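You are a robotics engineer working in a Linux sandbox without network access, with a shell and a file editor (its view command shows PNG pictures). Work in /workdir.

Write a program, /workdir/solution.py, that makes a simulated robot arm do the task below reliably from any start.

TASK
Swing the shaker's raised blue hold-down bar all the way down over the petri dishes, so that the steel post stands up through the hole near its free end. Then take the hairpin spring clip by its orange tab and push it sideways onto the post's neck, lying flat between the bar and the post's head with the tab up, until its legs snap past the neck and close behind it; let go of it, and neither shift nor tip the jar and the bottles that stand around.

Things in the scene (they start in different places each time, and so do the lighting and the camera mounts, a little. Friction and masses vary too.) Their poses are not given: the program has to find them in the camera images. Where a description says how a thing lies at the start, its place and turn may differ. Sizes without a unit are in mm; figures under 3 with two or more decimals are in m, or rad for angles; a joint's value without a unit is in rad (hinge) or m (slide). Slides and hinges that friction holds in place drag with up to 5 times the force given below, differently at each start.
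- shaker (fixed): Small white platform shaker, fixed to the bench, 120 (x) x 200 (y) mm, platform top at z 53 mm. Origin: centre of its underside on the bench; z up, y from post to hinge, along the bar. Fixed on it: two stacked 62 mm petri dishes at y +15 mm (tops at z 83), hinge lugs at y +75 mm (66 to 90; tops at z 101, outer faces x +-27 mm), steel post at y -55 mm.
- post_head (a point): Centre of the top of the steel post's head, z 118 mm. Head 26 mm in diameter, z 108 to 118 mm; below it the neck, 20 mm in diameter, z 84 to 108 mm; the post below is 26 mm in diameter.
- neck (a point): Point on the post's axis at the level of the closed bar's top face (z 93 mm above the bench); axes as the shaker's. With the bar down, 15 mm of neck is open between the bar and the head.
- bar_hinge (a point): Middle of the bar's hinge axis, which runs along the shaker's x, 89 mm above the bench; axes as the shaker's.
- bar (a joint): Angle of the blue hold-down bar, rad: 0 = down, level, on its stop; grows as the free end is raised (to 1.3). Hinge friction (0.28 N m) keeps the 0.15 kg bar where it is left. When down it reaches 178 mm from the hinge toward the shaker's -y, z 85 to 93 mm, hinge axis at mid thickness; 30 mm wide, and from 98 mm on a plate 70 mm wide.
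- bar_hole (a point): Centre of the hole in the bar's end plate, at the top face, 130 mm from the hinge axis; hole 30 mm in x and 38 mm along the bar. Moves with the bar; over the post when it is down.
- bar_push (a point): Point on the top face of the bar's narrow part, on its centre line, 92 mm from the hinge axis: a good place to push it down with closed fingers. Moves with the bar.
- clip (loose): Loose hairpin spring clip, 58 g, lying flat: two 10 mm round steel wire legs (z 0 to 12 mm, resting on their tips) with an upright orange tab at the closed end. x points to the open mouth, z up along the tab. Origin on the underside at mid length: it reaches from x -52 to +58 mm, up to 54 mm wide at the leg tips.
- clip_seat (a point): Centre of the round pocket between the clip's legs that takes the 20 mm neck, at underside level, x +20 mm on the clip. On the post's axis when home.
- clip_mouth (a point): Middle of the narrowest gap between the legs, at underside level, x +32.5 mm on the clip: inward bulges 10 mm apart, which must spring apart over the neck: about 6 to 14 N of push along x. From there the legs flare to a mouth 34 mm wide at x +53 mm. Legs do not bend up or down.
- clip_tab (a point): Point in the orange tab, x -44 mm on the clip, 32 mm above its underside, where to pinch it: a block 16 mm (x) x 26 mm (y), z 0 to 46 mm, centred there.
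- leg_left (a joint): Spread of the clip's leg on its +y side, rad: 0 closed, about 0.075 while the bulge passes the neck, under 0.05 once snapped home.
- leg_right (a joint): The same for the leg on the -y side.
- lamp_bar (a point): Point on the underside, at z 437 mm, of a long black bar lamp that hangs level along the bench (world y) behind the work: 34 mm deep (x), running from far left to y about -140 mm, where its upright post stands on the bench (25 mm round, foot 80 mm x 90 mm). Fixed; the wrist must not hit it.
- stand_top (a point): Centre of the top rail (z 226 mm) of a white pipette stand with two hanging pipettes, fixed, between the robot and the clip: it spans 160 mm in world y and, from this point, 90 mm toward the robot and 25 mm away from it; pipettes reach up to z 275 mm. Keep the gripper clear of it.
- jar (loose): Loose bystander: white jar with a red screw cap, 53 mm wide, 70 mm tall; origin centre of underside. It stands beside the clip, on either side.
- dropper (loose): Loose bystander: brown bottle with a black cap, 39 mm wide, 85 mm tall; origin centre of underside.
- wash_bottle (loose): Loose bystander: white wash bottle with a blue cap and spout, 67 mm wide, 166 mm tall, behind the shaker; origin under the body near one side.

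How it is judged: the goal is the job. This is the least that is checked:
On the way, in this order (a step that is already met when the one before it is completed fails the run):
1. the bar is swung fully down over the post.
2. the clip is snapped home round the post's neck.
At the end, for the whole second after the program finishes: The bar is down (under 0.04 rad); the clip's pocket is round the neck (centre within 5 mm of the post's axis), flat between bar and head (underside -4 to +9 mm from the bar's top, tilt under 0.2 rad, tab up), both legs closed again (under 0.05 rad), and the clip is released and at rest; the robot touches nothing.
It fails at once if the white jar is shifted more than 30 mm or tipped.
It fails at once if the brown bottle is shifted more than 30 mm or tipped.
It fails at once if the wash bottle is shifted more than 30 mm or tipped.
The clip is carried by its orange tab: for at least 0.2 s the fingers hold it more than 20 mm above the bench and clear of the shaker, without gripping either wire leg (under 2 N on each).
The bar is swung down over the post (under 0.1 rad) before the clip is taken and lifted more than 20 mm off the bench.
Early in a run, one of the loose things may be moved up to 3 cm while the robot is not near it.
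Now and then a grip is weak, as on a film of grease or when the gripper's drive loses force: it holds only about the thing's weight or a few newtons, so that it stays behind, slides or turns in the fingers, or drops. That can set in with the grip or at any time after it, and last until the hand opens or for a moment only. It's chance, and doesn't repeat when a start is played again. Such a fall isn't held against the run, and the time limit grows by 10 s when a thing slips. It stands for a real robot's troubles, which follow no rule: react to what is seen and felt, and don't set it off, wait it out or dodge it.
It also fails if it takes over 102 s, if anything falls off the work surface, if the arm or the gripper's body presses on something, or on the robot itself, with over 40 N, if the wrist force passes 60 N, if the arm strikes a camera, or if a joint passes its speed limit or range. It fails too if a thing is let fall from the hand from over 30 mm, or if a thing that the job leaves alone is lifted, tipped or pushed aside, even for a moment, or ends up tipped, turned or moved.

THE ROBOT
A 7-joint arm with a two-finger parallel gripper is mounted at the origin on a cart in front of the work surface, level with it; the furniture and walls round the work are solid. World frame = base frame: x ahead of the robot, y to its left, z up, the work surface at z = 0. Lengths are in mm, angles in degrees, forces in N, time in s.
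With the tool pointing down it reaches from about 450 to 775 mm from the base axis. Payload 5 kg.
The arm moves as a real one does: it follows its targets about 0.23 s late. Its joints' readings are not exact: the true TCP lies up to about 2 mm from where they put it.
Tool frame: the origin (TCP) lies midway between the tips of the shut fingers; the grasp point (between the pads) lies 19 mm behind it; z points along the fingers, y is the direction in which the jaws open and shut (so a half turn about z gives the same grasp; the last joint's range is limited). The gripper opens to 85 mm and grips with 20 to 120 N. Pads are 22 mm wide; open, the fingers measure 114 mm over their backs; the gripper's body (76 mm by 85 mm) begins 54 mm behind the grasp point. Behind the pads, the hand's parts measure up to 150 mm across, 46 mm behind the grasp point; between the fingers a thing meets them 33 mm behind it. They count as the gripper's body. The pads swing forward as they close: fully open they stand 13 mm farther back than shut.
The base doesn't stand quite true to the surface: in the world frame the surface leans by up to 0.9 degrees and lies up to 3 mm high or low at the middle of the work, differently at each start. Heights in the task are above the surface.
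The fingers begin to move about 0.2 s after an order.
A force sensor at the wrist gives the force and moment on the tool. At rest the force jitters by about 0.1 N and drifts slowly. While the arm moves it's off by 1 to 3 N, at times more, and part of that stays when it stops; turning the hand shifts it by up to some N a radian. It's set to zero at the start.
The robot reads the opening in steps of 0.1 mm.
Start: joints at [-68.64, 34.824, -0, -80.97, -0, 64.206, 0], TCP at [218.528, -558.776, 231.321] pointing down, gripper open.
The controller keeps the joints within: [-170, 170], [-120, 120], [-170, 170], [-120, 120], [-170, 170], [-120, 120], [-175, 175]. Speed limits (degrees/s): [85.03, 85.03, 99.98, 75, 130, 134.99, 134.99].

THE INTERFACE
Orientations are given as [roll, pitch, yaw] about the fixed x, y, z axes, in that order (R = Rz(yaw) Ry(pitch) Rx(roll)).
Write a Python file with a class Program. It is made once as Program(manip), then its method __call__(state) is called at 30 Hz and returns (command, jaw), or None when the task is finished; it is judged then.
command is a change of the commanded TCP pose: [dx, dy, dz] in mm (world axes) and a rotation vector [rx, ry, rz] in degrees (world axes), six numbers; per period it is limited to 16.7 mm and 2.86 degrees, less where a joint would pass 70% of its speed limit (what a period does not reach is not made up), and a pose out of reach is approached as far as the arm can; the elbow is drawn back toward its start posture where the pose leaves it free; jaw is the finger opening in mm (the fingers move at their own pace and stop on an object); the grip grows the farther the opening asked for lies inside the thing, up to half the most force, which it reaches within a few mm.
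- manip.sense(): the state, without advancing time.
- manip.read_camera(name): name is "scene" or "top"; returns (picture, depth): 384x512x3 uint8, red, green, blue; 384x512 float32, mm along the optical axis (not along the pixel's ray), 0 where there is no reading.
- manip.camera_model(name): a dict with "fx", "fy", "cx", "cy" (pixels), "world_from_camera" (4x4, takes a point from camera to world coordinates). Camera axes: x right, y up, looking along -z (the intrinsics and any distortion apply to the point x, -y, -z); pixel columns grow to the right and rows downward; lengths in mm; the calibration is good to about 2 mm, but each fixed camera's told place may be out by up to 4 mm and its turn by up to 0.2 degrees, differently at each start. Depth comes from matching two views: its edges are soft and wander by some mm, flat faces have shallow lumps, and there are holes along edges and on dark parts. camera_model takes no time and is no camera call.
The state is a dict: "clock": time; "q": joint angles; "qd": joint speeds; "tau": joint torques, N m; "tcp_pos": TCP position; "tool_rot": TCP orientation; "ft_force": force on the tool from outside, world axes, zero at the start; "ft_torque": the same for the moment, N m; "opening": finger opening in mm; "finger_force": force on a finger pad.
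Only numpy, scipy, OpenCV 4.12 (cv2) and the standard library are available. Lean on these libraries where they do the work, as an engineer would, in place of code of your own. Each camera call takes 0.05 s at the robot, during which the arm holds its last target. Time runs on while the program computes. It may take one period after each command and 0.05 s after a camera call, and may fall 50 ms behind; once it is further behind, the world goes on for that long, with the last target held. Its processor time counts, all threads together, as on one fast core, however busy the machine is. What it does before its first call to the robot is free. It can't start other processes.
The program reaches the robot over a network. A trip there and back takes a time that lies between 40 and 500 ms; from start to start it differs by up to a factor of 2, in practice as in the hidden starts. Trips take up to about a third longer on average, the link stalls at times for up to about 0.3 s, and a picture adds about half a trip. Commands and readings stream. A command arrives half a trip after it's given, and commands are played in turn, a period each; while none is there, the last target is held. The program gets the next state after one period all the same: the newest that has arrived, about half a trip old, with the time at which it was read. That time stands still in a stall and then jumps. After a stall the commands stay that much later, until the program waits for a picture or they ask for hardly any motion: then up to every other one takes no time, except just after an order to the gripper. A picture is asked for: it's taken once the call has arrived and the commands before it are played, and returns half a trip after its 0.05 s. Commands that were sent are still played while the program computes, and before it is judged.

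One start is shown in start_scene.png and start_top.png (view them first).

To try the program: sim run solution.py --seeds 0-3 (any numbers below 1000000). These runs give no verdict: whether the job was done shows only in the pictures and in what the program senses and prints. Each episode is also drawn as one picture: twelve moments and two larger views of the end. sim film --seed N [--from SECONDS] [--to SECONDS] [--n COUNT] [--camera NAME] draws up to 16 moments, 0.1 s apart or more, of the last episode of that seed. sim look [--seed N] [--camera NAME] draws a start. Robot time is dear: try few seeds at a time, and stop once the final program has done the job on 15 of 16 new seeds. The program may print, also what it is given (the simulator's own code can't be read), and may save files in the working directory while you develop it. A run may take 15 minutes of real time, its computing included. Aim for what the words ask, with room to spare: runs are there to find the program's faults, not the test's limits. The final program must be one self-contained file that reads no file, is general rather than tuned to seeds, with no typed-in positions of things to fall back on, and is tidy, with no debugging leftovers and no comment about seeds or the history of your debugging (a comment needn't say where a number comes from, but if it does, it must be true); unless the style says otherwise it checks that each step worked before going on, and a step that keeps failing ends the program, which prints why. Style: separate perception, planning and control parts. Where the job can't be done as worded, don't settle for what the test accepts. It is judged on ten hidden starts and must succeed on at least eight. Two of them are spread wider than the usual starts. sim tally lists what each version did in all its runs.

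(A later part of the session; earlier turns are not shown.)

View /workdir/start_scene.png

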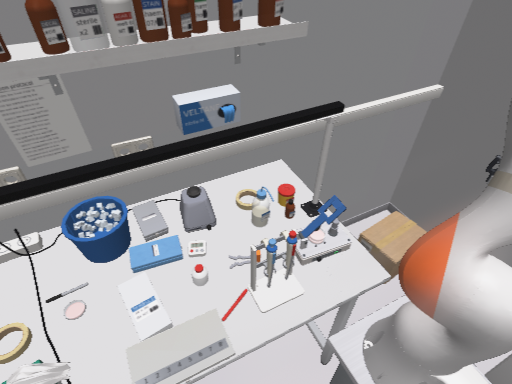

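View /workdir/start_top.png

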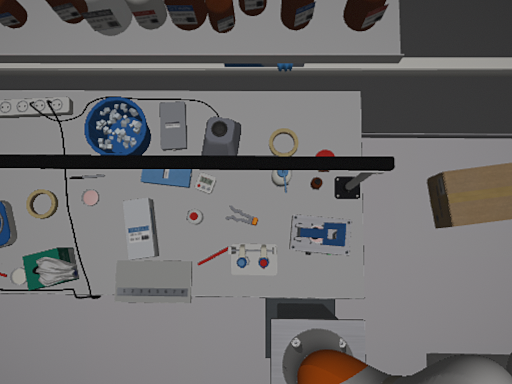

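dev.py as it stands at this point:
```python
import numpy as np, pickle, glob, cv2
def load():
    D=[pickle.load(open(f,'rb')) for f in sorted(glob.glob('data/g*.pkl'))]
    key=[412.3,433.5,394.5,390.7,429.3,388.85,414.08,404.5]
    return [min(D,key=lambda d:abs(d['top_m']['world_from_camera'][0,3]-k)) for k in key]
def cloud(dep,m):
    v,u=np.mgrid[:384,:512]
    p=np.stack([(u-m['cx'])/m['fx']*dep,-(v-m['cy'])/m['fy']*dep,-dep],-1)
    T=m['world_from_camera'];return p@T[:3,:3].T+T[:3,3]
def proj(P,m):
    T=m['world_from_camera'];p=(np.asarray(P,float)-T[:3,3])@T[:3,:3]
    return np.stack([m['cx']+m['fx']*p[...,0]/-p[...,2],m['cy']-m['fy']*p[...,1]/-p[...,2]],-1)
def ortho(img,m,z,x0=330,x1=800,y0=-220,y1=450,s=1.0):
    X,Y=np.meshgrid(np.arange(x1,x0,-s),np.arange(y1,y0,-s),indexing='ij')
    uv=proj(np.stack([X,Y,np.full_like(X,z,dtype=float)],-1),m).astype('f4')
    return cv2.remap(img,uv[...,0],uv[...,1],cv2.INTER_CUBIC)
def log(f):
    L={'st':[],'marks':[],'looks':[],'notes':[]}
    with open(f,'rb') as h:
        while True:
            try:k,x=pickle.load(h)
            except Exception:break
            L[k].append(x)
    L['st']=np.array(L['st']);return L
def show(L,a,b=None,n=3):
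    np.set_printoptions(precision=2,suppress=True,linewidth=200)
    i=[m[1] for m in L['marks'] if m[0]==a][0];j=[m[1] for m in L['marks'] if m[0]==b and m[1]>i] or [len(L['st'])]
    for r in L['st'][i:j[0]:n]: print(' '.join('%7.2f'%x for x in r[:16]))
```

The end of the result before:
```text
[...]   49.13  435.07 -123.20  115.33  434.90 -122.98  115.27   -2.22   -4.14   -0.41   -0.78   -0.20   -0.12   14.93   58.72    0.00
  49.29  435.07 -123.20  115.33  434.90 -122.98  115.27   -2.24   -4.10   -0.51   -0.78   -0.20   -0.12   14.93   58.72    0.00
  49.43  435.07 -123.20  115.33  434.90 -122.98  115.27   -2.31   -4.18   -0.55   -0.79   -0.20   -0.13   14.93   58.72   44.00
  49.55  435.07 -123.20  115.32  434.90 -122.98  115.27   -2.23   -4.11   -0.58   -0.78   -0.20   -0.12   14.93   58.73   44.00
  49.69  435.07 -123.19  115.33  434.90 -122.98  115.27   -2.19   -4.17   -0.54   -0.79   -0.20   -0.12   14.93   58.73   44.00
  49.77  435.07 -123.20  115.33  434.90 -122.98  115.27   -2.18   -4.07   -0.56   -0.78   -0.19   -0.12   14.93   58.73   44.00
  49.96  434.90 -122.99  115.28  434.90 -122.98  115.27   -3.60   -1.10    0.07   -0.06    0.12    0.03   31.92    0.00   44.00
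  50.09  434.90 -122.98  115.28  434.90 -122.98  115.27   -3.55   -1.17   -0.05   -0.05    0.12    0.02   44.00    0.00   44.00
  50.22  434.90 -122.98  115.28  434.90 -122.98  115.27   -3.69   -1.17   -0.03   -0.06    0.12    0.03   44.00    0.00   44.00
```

View /workdir/pics/film_14_2.png

```bash
cd /workdir; cat > looks.py <<'E'
from dev import *
import sys
rows=[]
for f in sys.argv[1:]:
    L=log(f)
    for cam in (0,1):
        r=[]
        for k,lk in enumerate(L['looks'][2:6]):
            rgb,dep,T,fo,ce=lk['views'][cam];m=dict(world_from_camera=T,fx=fo[0],fy=fo[0],cx=ce[0],cy=ce[1])
            c=lk['tool'][:3,3]+[20,30,0] if k<3 else L['notes'][0]['T']['home'][:3,3]
            u,v=proj(c,m).astype(int);r.append(cv2.resize(rgb[v-36:v+36,u-40:u+40,::-1],None,fx=5,fy=4,interpolation=cv2.INTER_CUBIC))
        while len(r)<4:r.append(r[0]*0)
        rows.append(cv2.hconcat(r))
cv2.imwrite('z.png',cv2.vconcat(rows))
E
python3 looks.py $(ls data/r_* | tail -3); python3 -c "
from dev import *
L=log(sorted(glob.glob('data/r_*_3945*'))[-1]);show(L,'grip','carry',8);show(L,'touch',None,12);L=log(sorted(glob.glob('data/r_*_4335*'))[-1]);show(L,'insert','release',8)"
```

View /workdir/z.png

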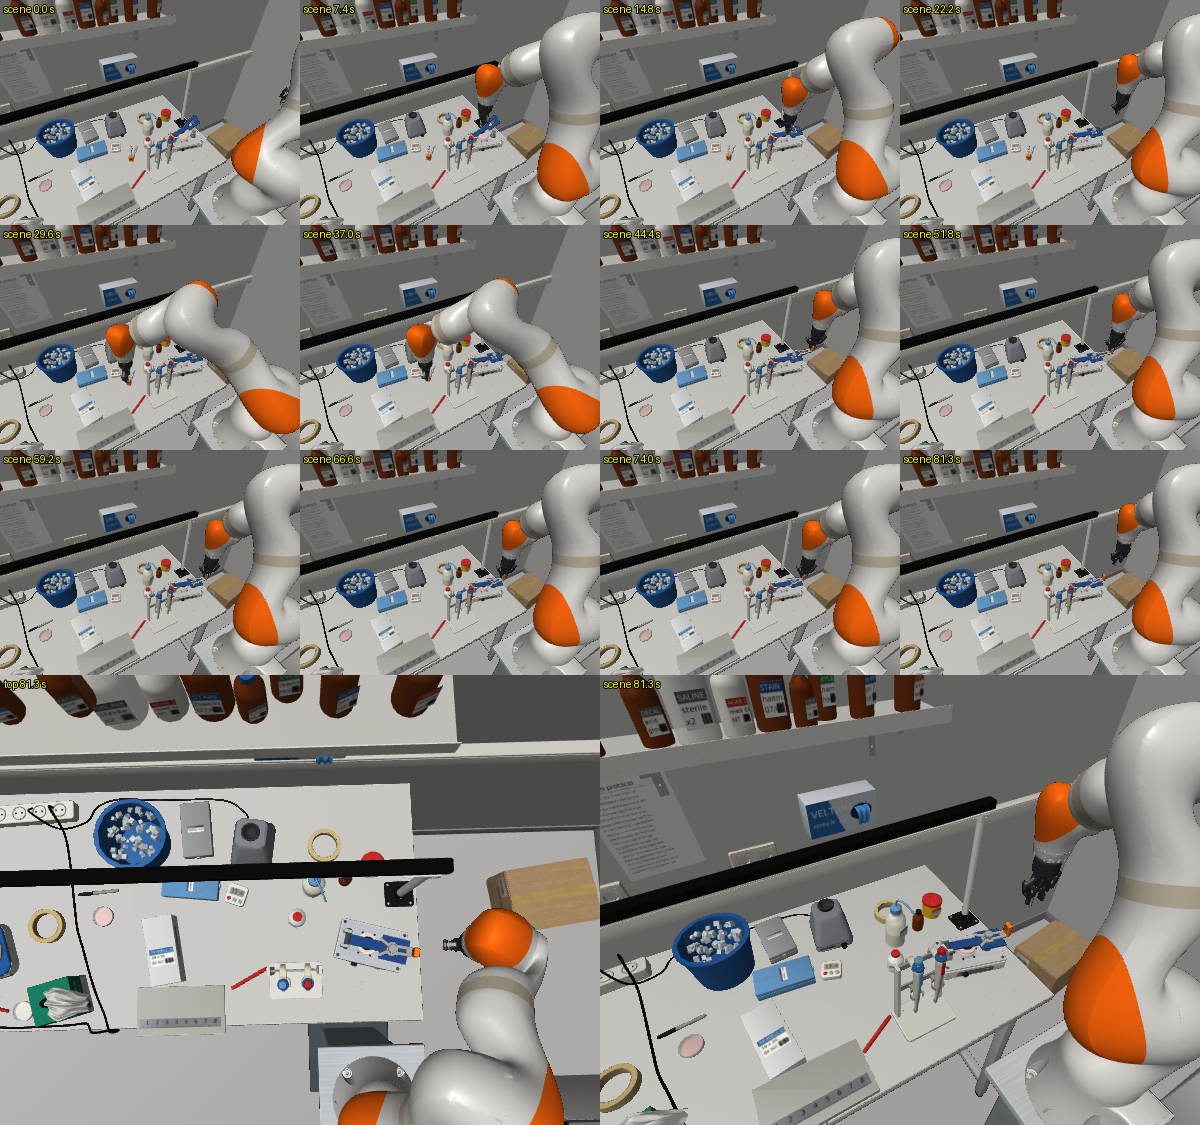

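```text
  31.73  505.43  359.52   22.98  505.44  359.53   22.60   -0.83   -0.65    0.03   -0.00   -0.01    0.01   44.00    0.00    0.00
  32.02  505.44  359.53   22.64  505.44  359.53   22.60   -0.94   -0.50    0.04   -0.01   -0.01    0.01   44.00    0.00    0.00
  32.26  505.44  359.53   22.60  505.44  359.53   22.60   -0.87   -0.42   -0.07   -0.01   -0.01    0.02   44.00    0.00    0.00
  32.55  505.44  359.53   22.60  505.44  359.53   22.60   -0.89   -0.36   -0.02   -0.01   -0.01    0.01   44.00    0.00    0.00
  32.82  505.60  359.63   22.78  505.44  359.53   22.60   -1.02   -0.50    3.78    0.04   -0.14    0.01   14.93   58.99    0.00
  33.08  505.59  359.63   22.76  505.44  359.53   22.60   -0.58   -0.29    3.82   -0.00   -0.10    0.01   14.93   58.73    0.00
  33.36  505.58  359.63   22.75  505.44  359.52   24.38   -0.60   -0.23    3.53    0.01   -0.09    0.01   14.93   58.71    0.00
  33.61  505.58  359.63   22.75  505.41  359.40   41.27   -0.60   -0.28    3.52   -0.00   -0.10    0.01   14.93   58.70    0.00
  33.89  505.58  359.62   22.74  505.38  359.27   59.63   -0.65   -0.32    3.43    0.00   -0.09    0.02   14.93   58.69    0.00
  34.13  505.39  359.50   23.55  505.37  359.25   62.60   -0.76   -0.63   -0.85    0.01    0.01    0.02   14.93   58.31    0.00
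  34.42  505.39  359.43   35.86  505.37  359.25   62.60   -1.25   -0.27   -0.72    0.01    0.01    0.02   14.93   58.32    0.00
  34.61  505.45  359.39   49.25  505.37  359.25   62.60   -1.06   -0.45   -0.52    0.00    0.00    0.01   14.93   58.32    0.00
  34.93  505.40  359.28   61.11  505.37  359.25   62.60   -0.97   -0.91   -0.57    0.00    0.00    0.02   14.93   58.32    0.00
  45.84  406.95 -174.04  115.83  406.97 -174.05  115.61    0.13    0.83   -0.58   -0.04    0.01    0.00   14.93   58.33    0.00
  46.25  406.95 -174.05  115.73  406.97 -174.05  114.13    0.12    0.68   -0.54   -0.04    0.00   -0.00   14.93   58.33    0.00
  46.66  406.96 -174.05  115.13  406.97 -174.05  113.53    0.14    0.86   -0.80   -0.03    0.01   -0.01   14.93   58.33    0.00
  47.02  406.95 -174.05  114.18  406.97 -174.05  112.59    0.18    0.81   -0.66   -0.04    0.01    0.00   14.93   58.34    0.00
  47.42  406.96 -174.05  113.26  406.97 -174.05  111.66    0.13    0.55   -0.52   -0.04    0.01    0.00   14.93   58.34    0.00
  47.83  406.96 -174.05  112.38  406.97 -174.05  110.79   -0.00    0.61   -0.49   -0.04    0.01   -0.01   14.93   58.34    0.00
  48.22  406.95 -174.04  111.45  406.97 -174.05  109.85    0.15    0.78   -0.49   -0.04    0.01   -0.00   14.93   58.33    0.00
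  48.65  406.95 -174.05  110.53  406.97 -174.05  108.93    0.18    0.83   -0.66   -0.04    0.00   -0.00   14.93   58.33    0.00
  49.04  406.95 -174.05  109.58  406.97 -174.05  107.98    0.09    1.01   -0.61   -0.03    0.01   -0.00   14.93   58.33    0.00
  49.44  407.00 -174.08  108.73  406.97 -174.05  107.32   -0.14    0.26    1.94    0.09   -0.01    0.01   14.93   58.79    0.00
  49.85  407.09 -174.15  107.82  406.97 -174.05  107.32   -0.74   -0.58    6.58    0.28   -0.03    0.03   14.93   59.53    0.00
  50.24  407.12 -174.19  107.51  406.97 -174.05  107.87   -0.75   -1.05    8.38    0.36   -0.03    0.02   14.93   59.87    0.00
  50.63  407.13 -174.15  107.49  406.97 -174.05  110.35   -0.61   -0.25    8.24    0.52   -0.09    0.02   14.93   59.86    0.00
  51.00  407.07 -174.05  108.37  406.97 -174.05  110.35    0.19    1.87    3.58    0.49   -0.15   -0.00   14.93   59.01    0.00
  52.80  406.96 -174.04  110.34  406.97 -174.05  110.35    0.20    0.99   -0.71   -0.04    0.01   -0.00   14.93   58.39    0.00
  53.20  406.95 -174.04  110.34  408.00 -170.01  110.40    0.13    0.89   -0.67   -0.04    0.00   -0.00   14.93   58.39    0.00
  53.61  407.19 -173.12  110.35  408.37 -168.53  110.42   -0.29    1.25   -0.99   -0.05    0.01   -0.00   14.93   58.39    0.00
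  54.00  408.06 -169.69  110.40  409.30 -164.85  110.47    0.01    0.71   -0.52   -0.04    0.01   -0.01   14.93   58.40    0.00
  54.38  408.54 -167.78  110.42  409.79 -162.94  110.50   -0.06    0.58   -0.67   -0.04    0.01   -0.01   14.93   58.40    0.00
  54.75  409.26 -164.97  110.46  410.50 -160.13  110.53   -0.21    0.73   -0.69   -0.04    0.01   -0.01   14.93   58.40    0.00
  55.18  409.99 -162.06  110.50  411.24 -157.22  110.57   -0.07    0.65   -0.25   -0.04    0.01   -0.00   14.93   58.39    0.00
  55.60  410.66 -159.42  110.53  411.91 -154.58  110.61    0.21    0.83   -0.92   -0.04    0.01   -0.01   14.93   58.39    0.00
  55.86  411.13 -157.58  110.56  412.38 -152.74  110.63    0.04    0.77   -0.01   -0.04    0.01   -0.00   14.93   58.40    0.00
  56.38  411.91 -154.48  110.60  413.16 -149.64  110.67    0.17    0.67   -0.79   -0.03    0.01   -0.01   14.93   58.39    0.00
  56.81  412.57 -151.53  110.61  413.78 -147.21  110.70   -1.26    0.06   -0.79   -0.18    0.28    0.09   14.93   58.46    0.00
  57.18  413.03 -149.41  110.62  414.44 -144.61  110.74   -2.03   -0.53   -0.97   -0.29    0.46    0.15   14.93   58.54    0.00
  57.61  413.70 -146.35  110.64  415.21 -141.57  110.78   -3.29   -1.00   -0.68   -0.48    0.74    0.24   14.93   58.69    0.00
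  57.99  414.17 -144.12  110.65  415.77 -139.37  110.81   -4.82   -2.26   -0.44   -0.71    1.00    0.30   14.93   58.84    0.00
  58.34  414.86 -141.62  110.69  416.40 -136.85  110.84   -3.89   -2.49   -0.78   -0.74    0.89    0.26   14.93   58.79    0.00
  58.80  415.52 -138.94  110.72  417.08 -134.19  110.87   -4.08   -1.33   -0.65   -0.58    0.89    0.26   14.93   58.84    0.00
  59.14  416.07 -136.65  110.74  417.66 -131.90  110.90   -3.62    0.10   -0.73   -0.23    0.84    0.26   14.93   58.80    0.00
  59.58  416.77 -133.77  110.77  418.39 -129.03  110.94   -3.26    1.17   -0.46    0.13    0.78    0.26   14.93   58.81    0.00
  60.01  417.43 -131.08  110.80  419.07 -126.34  110.98   -3.27    2.74   -0.61    0.42    0.74    0.26   14.93   58.86    0.00
  60.41  418.14 -128.21  110.83  419.80 -123.48  111.01   -3.14    3.42   -0.47    0.58    0.73    0.26   14.93   58.82    0.00
  60.81  418.76 -125.61  110.85  420.45 -120.89  111.05   -3.40    2.74   -0.67    0.46    0.83    0.28   14.93   58.84    0.00
  61.17  419.43 -123.26  110.91  421.05 -118.52  111.08   -4.51   -2.19   -0.69   -0.66    1.05    0.26   14.93   58.85    0.00
  61.60  419.91 -120.31  110.89  421.23 -117.83  111.09   -8.06   -5.23   -0.63   -1.40    1.84    0.41   14.93   59.26    0.00
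  62.01  420.38 -118.43  110.91  421.23 -117.83  111.09   -8.32   -7.71   -0.87   -2.00    1.93    0.39   14.93   59.28    0.00
  62.40  420.43 -118.21  110.91  421.23 -117.83  111.09   -8.26   -7.87   -0.88   -2.09    1.95    0.39   14.93   59.29    0.00
  62.74  420.44 -118.20  110.91  421.23 -117.83  111.09   -8.29   -7.93   -0.77   -2.11    1.96    0.39   14.93   59.29    0.00
  63.16  420.43 -118.20  110.91  421.23 -117.83  111.09   -8.39   -8.03   -0.88   -2.10    1.96    0.39   14.93   59.29    0.00
  63.61  420.43 -118.20  110.91  421.23 -117.83  111.09   -8.28   -7.92   -0.76   -2.11    1.96    0.40   14.93   59.30    0.00
  63.98  420.43 -118.20  110.91  421.23 -117.83  111.09   -8.34   -7.87   -0.75   -2.10    1.96    0.40   14.93   59.30    0.00
  64.40  420.43 -118.20  110.91  421.23 -117.83  111.09   -8.33   -7.93   -0.68   -2.10    1.96    0.40   14.93   59.30    0.00
  64.79  420.43 -118.20  110.91  421.23 -117.83  111.09   -8.32   -7.89   -0.83   -2.09    1.96    0.39   14.93   59.31    0.00
  65.16  420.43 -118.20  110.91  421.23 -117.83  111.09   -8.32   -7.94   -0.69   -2.09    1.97    0.40   14.93   59.31    0.00
  65.58  420.43 -118.20  110.91  421.23 -117.83  111.09   -8.34   -7.85   -0.77   -2.09    1.97    0.39   14.93   59.31    0.00
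  65.97  420.43 -118.20  110.91  421.23 -117.83  111.09   -8.27   -7.90   -0.76   -2.10    1.98    0.40   14.93   59.31    0.00
  66.38  420.43 -118.19  110.91  421.23 -117.83  111.09   -8.32   -7.90   -0.69   -2.09    1.97    0.40   14.93   59.31    0.00
  66.77  420.43 -118.19  110.91  421.23 -117.83  111.09   -8.26   -7.83   -0.83   -2.10    1.97    0.40   14.93   59.31    0.00
  67.16  420.43 -118.20  110.91  421.23 -117.83  111.09   -8.39   -7.96   -0.80   -2.09    1.97    0.40   14.93   59.31    0.00
  67.61  420.43 -118.19  110.91  421.23 -117.83  111.09   -8.46   -7.97   -0.70   -2.09    1.97    0.40   14.93   59.31    0.00
  67.95  420.43 -118.20  110.91  421.23 -117.83  111.09   -8.38   -7.95   -0.80   -2.10    1.98    0.40   14.93   59.31    0.00
  68.41  420.43 -118.19  110.91  421.23 -117.83  111.09   -8.26   -7.92   -0.72   -2.09    1.97    0.40   14.93   59.31    0.00
  68.81  420.43 -118.20  110.91  421.23 -117.83  111.09   -8.33   -7.93   -0.70   -2.10    1.98    0.40   14.93   59.31    0.00
  69.18  420.43 -118.20  110.91  421.23 -117.83  111.09   -8.39   -7.91   -0.83   -2.10    1.97    0.39   14.93   59.31    0.00
  69.60  420.43 -118.20  110.91  421.23 -117.83  111.09   -8.44   -7.80   -0.65   -2.09    1.97    0.40   14.93   59.31    0.00
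  70.00  420.43 -118.20  110.91  421.23 -117.83  111.09   -8.33   -8.06   -0.71   -2.10    1.98    0.40   14.93   59.31    0.00
  70.41  420.43 -118.20  110.91  421.23 -117.83  111.09   -8.40   -7.84   -0.78   -2.09    1.97    0.40   14.93   59.31    0.00
  70.77  420.43 -118.19  110.91  421.23 -117.83  111.09   -8.32   -7.85   -0.80   -2.09    1.98    0.40   14.93   59.31    0.00
  71.17  420.43 -118.20  110.91  421.23 -117.83  111.09   -8.36   -7.91   -0.75   -2.10    1.97    0.40   14.93   59.31    0.00
  71.58  420.43 -118.19  110.91  421.23 -117.83  111.09   -8.37   -7.92   -0.70   -2.10    1.98    0.40   14.93   59.31    0.00
  71.98  420.43 -118.20  110.91  421.23 -117.83  111.09   -8.39   -7.91   -0.68   -2.09    1.97    0.40   14.93   59.31    0.00
  72.41  420.43 -118.19  110.91  421.23 -117.83  111.09   -8.38   -7.86   -0.60   -2.10    1.98    0.40   14.93   59.31    0.00
  72.73  420.43 -118.19  110.91  421.23 -117.83  111.09   -8.26   -7.91   -0.57   -2.09    1.97    0.40   14.93   59.31    0.00
  73.19  420.43 -118.19  110.91  421.23 -117.83  111.09   -8.34   -7.85   -0.66   -2.09    1.98    0.40   14.93   59.31    0.00
  73.58  420.43 -118.20  110.91  421.23 -117.83  111.09   -8.39   -7.93   -0.60   -2.10    1.97    0.40   14.93   59.31    0.00
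  73.99  420.43 -118.19  110.91  421.23 -117.83  111.09   -8.41   -7.93   -0.67   -2.10    1.97    0.40   14.93   59.31    0.00
  74.41  420.43 -118.20  110.91  421.23 -117.83  111.09   -8.42   -7.98   -0.61   -2.10    1.97    0.40   14.93   59.31   44.00
  74.77  420.43 -118.20  110.91  421.23 -117.83  111.09   -8.36   -7.79   -0.44   -2.10    1.97    0.40   14.93   59.31   44.00
  75.19  421.22 -117.83  111.09  421.23 -117.83  111.09    0.00    0.67    0.12   -0.02    0.01   -0.01   44.00    0.00   44.00
  75.58  421.21 -117.83  111.09  421.23 -117.83  113.31   -0.09    0.78    0.23   -0.02    0.00   -0.00   44.00    0.00   44.00
  76.00  421.22 -117.83  111.09  421.23 -117.83  147.75   -0.07    0.68    0.19   -0.02    0.01   -0.00   44.00    0.00   44.00
  76.40  421.19 -117.82  119.07  424.74 -144.26  161.83    0.57    1.13   -0.28   -0.02   -0.00   -0.00   44.00    0.00   44.00
  76.72  421.54 -118.94  145.74  430.02 -183.89  162.95   -0.20    1.89    0.75   -0.00    0.00   -0.01   44.00    0.00   44.00
  77.17  425.52 -148.40  161.34  435.11 -222.16  164.03    0.43    0.83    0.23   -0.01    0.00   -0.00   44.00    0.00   44.00
  77.58  430.73 -187.42  163.05  436.06 -229.33  164.24    0.51    0.91   -0.42   -0.01    0.01   -0.00   44.00    0.00   44.00
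  78.00  435.34 -223.12  164.06  436.06 -229.33  164.24    0.16    0.62   -0.55   -0.03    0.00    0.00   44.00    0.00   44.00
  78.33  435.99 -228.86  164.22  436.06 -229.33  164.24    0.10    0.73   -0.21   -0.00   -0.01   -0.00   44.00    0.00   44.00
  43.55  480.20 -120.83  123.08  480.06 -120.49  122.96    0.86    4.60    4.96    0.79    0.05    0.05   14.25   65.54    0.00
  43.83  480.20 -120.83  123.08  479.66 -117.18  122.97    0.93    4.49    5.05    0.80    0.06    0.04   14.25   65.54    0.00
  44.09  480.19 -120.30  123.12  479.45 -115.42  122.98    1.16    1.89    5.83    0.24   -0.01    0.05   14.25   65.59    0.00
  44.37  479.90 -117.91  123.13  479.16 -113.03  122.98    1.21    1.99    5.63    0.24   -0.00    0.05   14.25   65.59    0.00
  44.62  479.64 -115.82  123.14  478.91 -110.94  122.99    1.55    1.75    5.52    0.24   -0.00    0.05   14.25   65.59    0.00
  44.88  479.41 -113.87  123.14  478.68 -108.99  123.00    1.40    1.48    5.57    0.23   -0.01    0.04   14.25   65.59    0.00
  45.15  479.14 -111.62  123.15  478.40 -106.74  123.01    1.17    1.75    5.73    0.23   -0.01    0.05   14.25   65.58    0.00
  45.42  478.89 -109.52  123.16  478.15 -104.64  123.01    1.47    1.89    5.89    0.24   -0.01    0.05   14.25   65.58    0.00
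  45.69  478.64 -107.42  123.16  477.90 -102.54  123.02    1.23    1.64    5.53    0.23   -0.01    0.05   14.25   65.58    0.00
  45.95  478.38 -105.32  123.17  477.65 -100.44  123.03    1.19    1.81    5.80    0.23   -0.02    0.05   14.25   65.58    0.00
  46.23  478.13 -103.23  123.18  477.40  -98.35  123.04    1.14    1.85    5.59    0.24   -0.00    0.05   14.25   65.58    0.00
  46.43  477.92 -101.67  123.18  477.21  -96.79  123.04    0.61    1.11    5.94    0.06    0.09    0.10   14.25   65.61    0.00
  46.74  477.57  -99.37  123.19  476.93  -94.48  123.05    0.24   -0.28    6.59   -0.17    0.27    0.17   14.25   65.67    0.00
  47.03  477.28  -97.25  123.21  476.68  -92.36  123.06   -0.50   -0.93    7.49   -0.39    0.39    0.24   14.25   65.77    0.00
  47.29  477.04  -95.27  123.23  476.44  -90.37  123.07   -0.47   -2.98    8.28   -0.82    0.39    0.25   14.25   65.88    0.00
  47.56  476.90  -93.54  123.29  476.23  -88.65  123.07    0.24   -5.04    8.76   -1.26    0.32    0.25   14.25   65.93    0.00
  47.83  476.65  -91.45  123.30  475.98  -86.56  123.08   -0.14   -3.49    9.79   -0.95    0.38    0.25   14.25   66.02    0.00
  48.09  476.44  -89.63  123.32  475.76  -84.74  123.09    0.09   -3.13   10.75   -0.85    0.39    0.24   14.25   66.14    0.00
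  48.35  476.21  -87.66  123.34  475.52  -82.77  123.09   -0.54   -1.81   11.37   -0.58    0.46    0.24   14.25   66.27    0.00
  48.62  475.98  -85.65  123.36  475.28  -80.76  123.10   -0.93   -0.98   12.36   -0.44    0.50    0.25   14.25   66.43    0.00
  48.89  475.76  -83.67  123.39  475.04  -78.79  123.11   -0.81   -0.32   13.62   -0.27    0.52    0.24   14.25   66.56    0.00
  49.12  475.56  -81.90  123.41  474.83  -77.02  123.11   -0.85    0.07   14.79   -0.12    0.56    0.24   14.25   66.72    0.00
  49.41  475.31  -79.74  123.44  474.57  -74.86  123.12   -1.24    1.07   15.43    0.06    0.61    0.24   14.25   66.87    0.00
  49.69  475.09  -77.61  123.48  474.32  -72.73  123.13   -1.14    0.07   16.71   -0.16    0.59    0.25   14.25   66.98    0.00
  49.94  474.83  -75.68  123.51  474.08  -70.80  123.14   -1.88   -1.02   18.20   -0.44    0.72    0.29   14.25   67.13    0.00
  50.23  474.65  -73.47  123.55  473.82  -68.60  123.14   -0.96   -1.21   18.80   -0.51    0.54    0.23   14.25   67.20    0.00
  50.49  474.47  -71.96  123.61  473.64  -67.09  123.15   -1.41   -6.81   20.28   -1.80    0.64    0.32   14.25   67.33    0.00
  50.77  474.12  -69.91  123.63  473.42  -65.26  123.16   -2.64  -10.12   22.01   -2.53    0.94    0.39   14.25   67.61    0.00
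  51.02  474.04  -68.49  123.68  473.42  -65.26  123.16   -1.73  -12.25   22.12   -3.10    0.76    0.38   14.25   67.60    0.00
  51.27  473.87  -66.93  123.70  473.42  -65.26  123.16   -2.15  -12.52   22.45   -3.24    0.79    0.38   14.25   67.71    0.00
  51.57  473.76  -66.23  123.70  473.42  -65.26  123.16   -2.45  -10.14   23.07   -2.63    0.87    0.37   14.25   67.76    0.00
```

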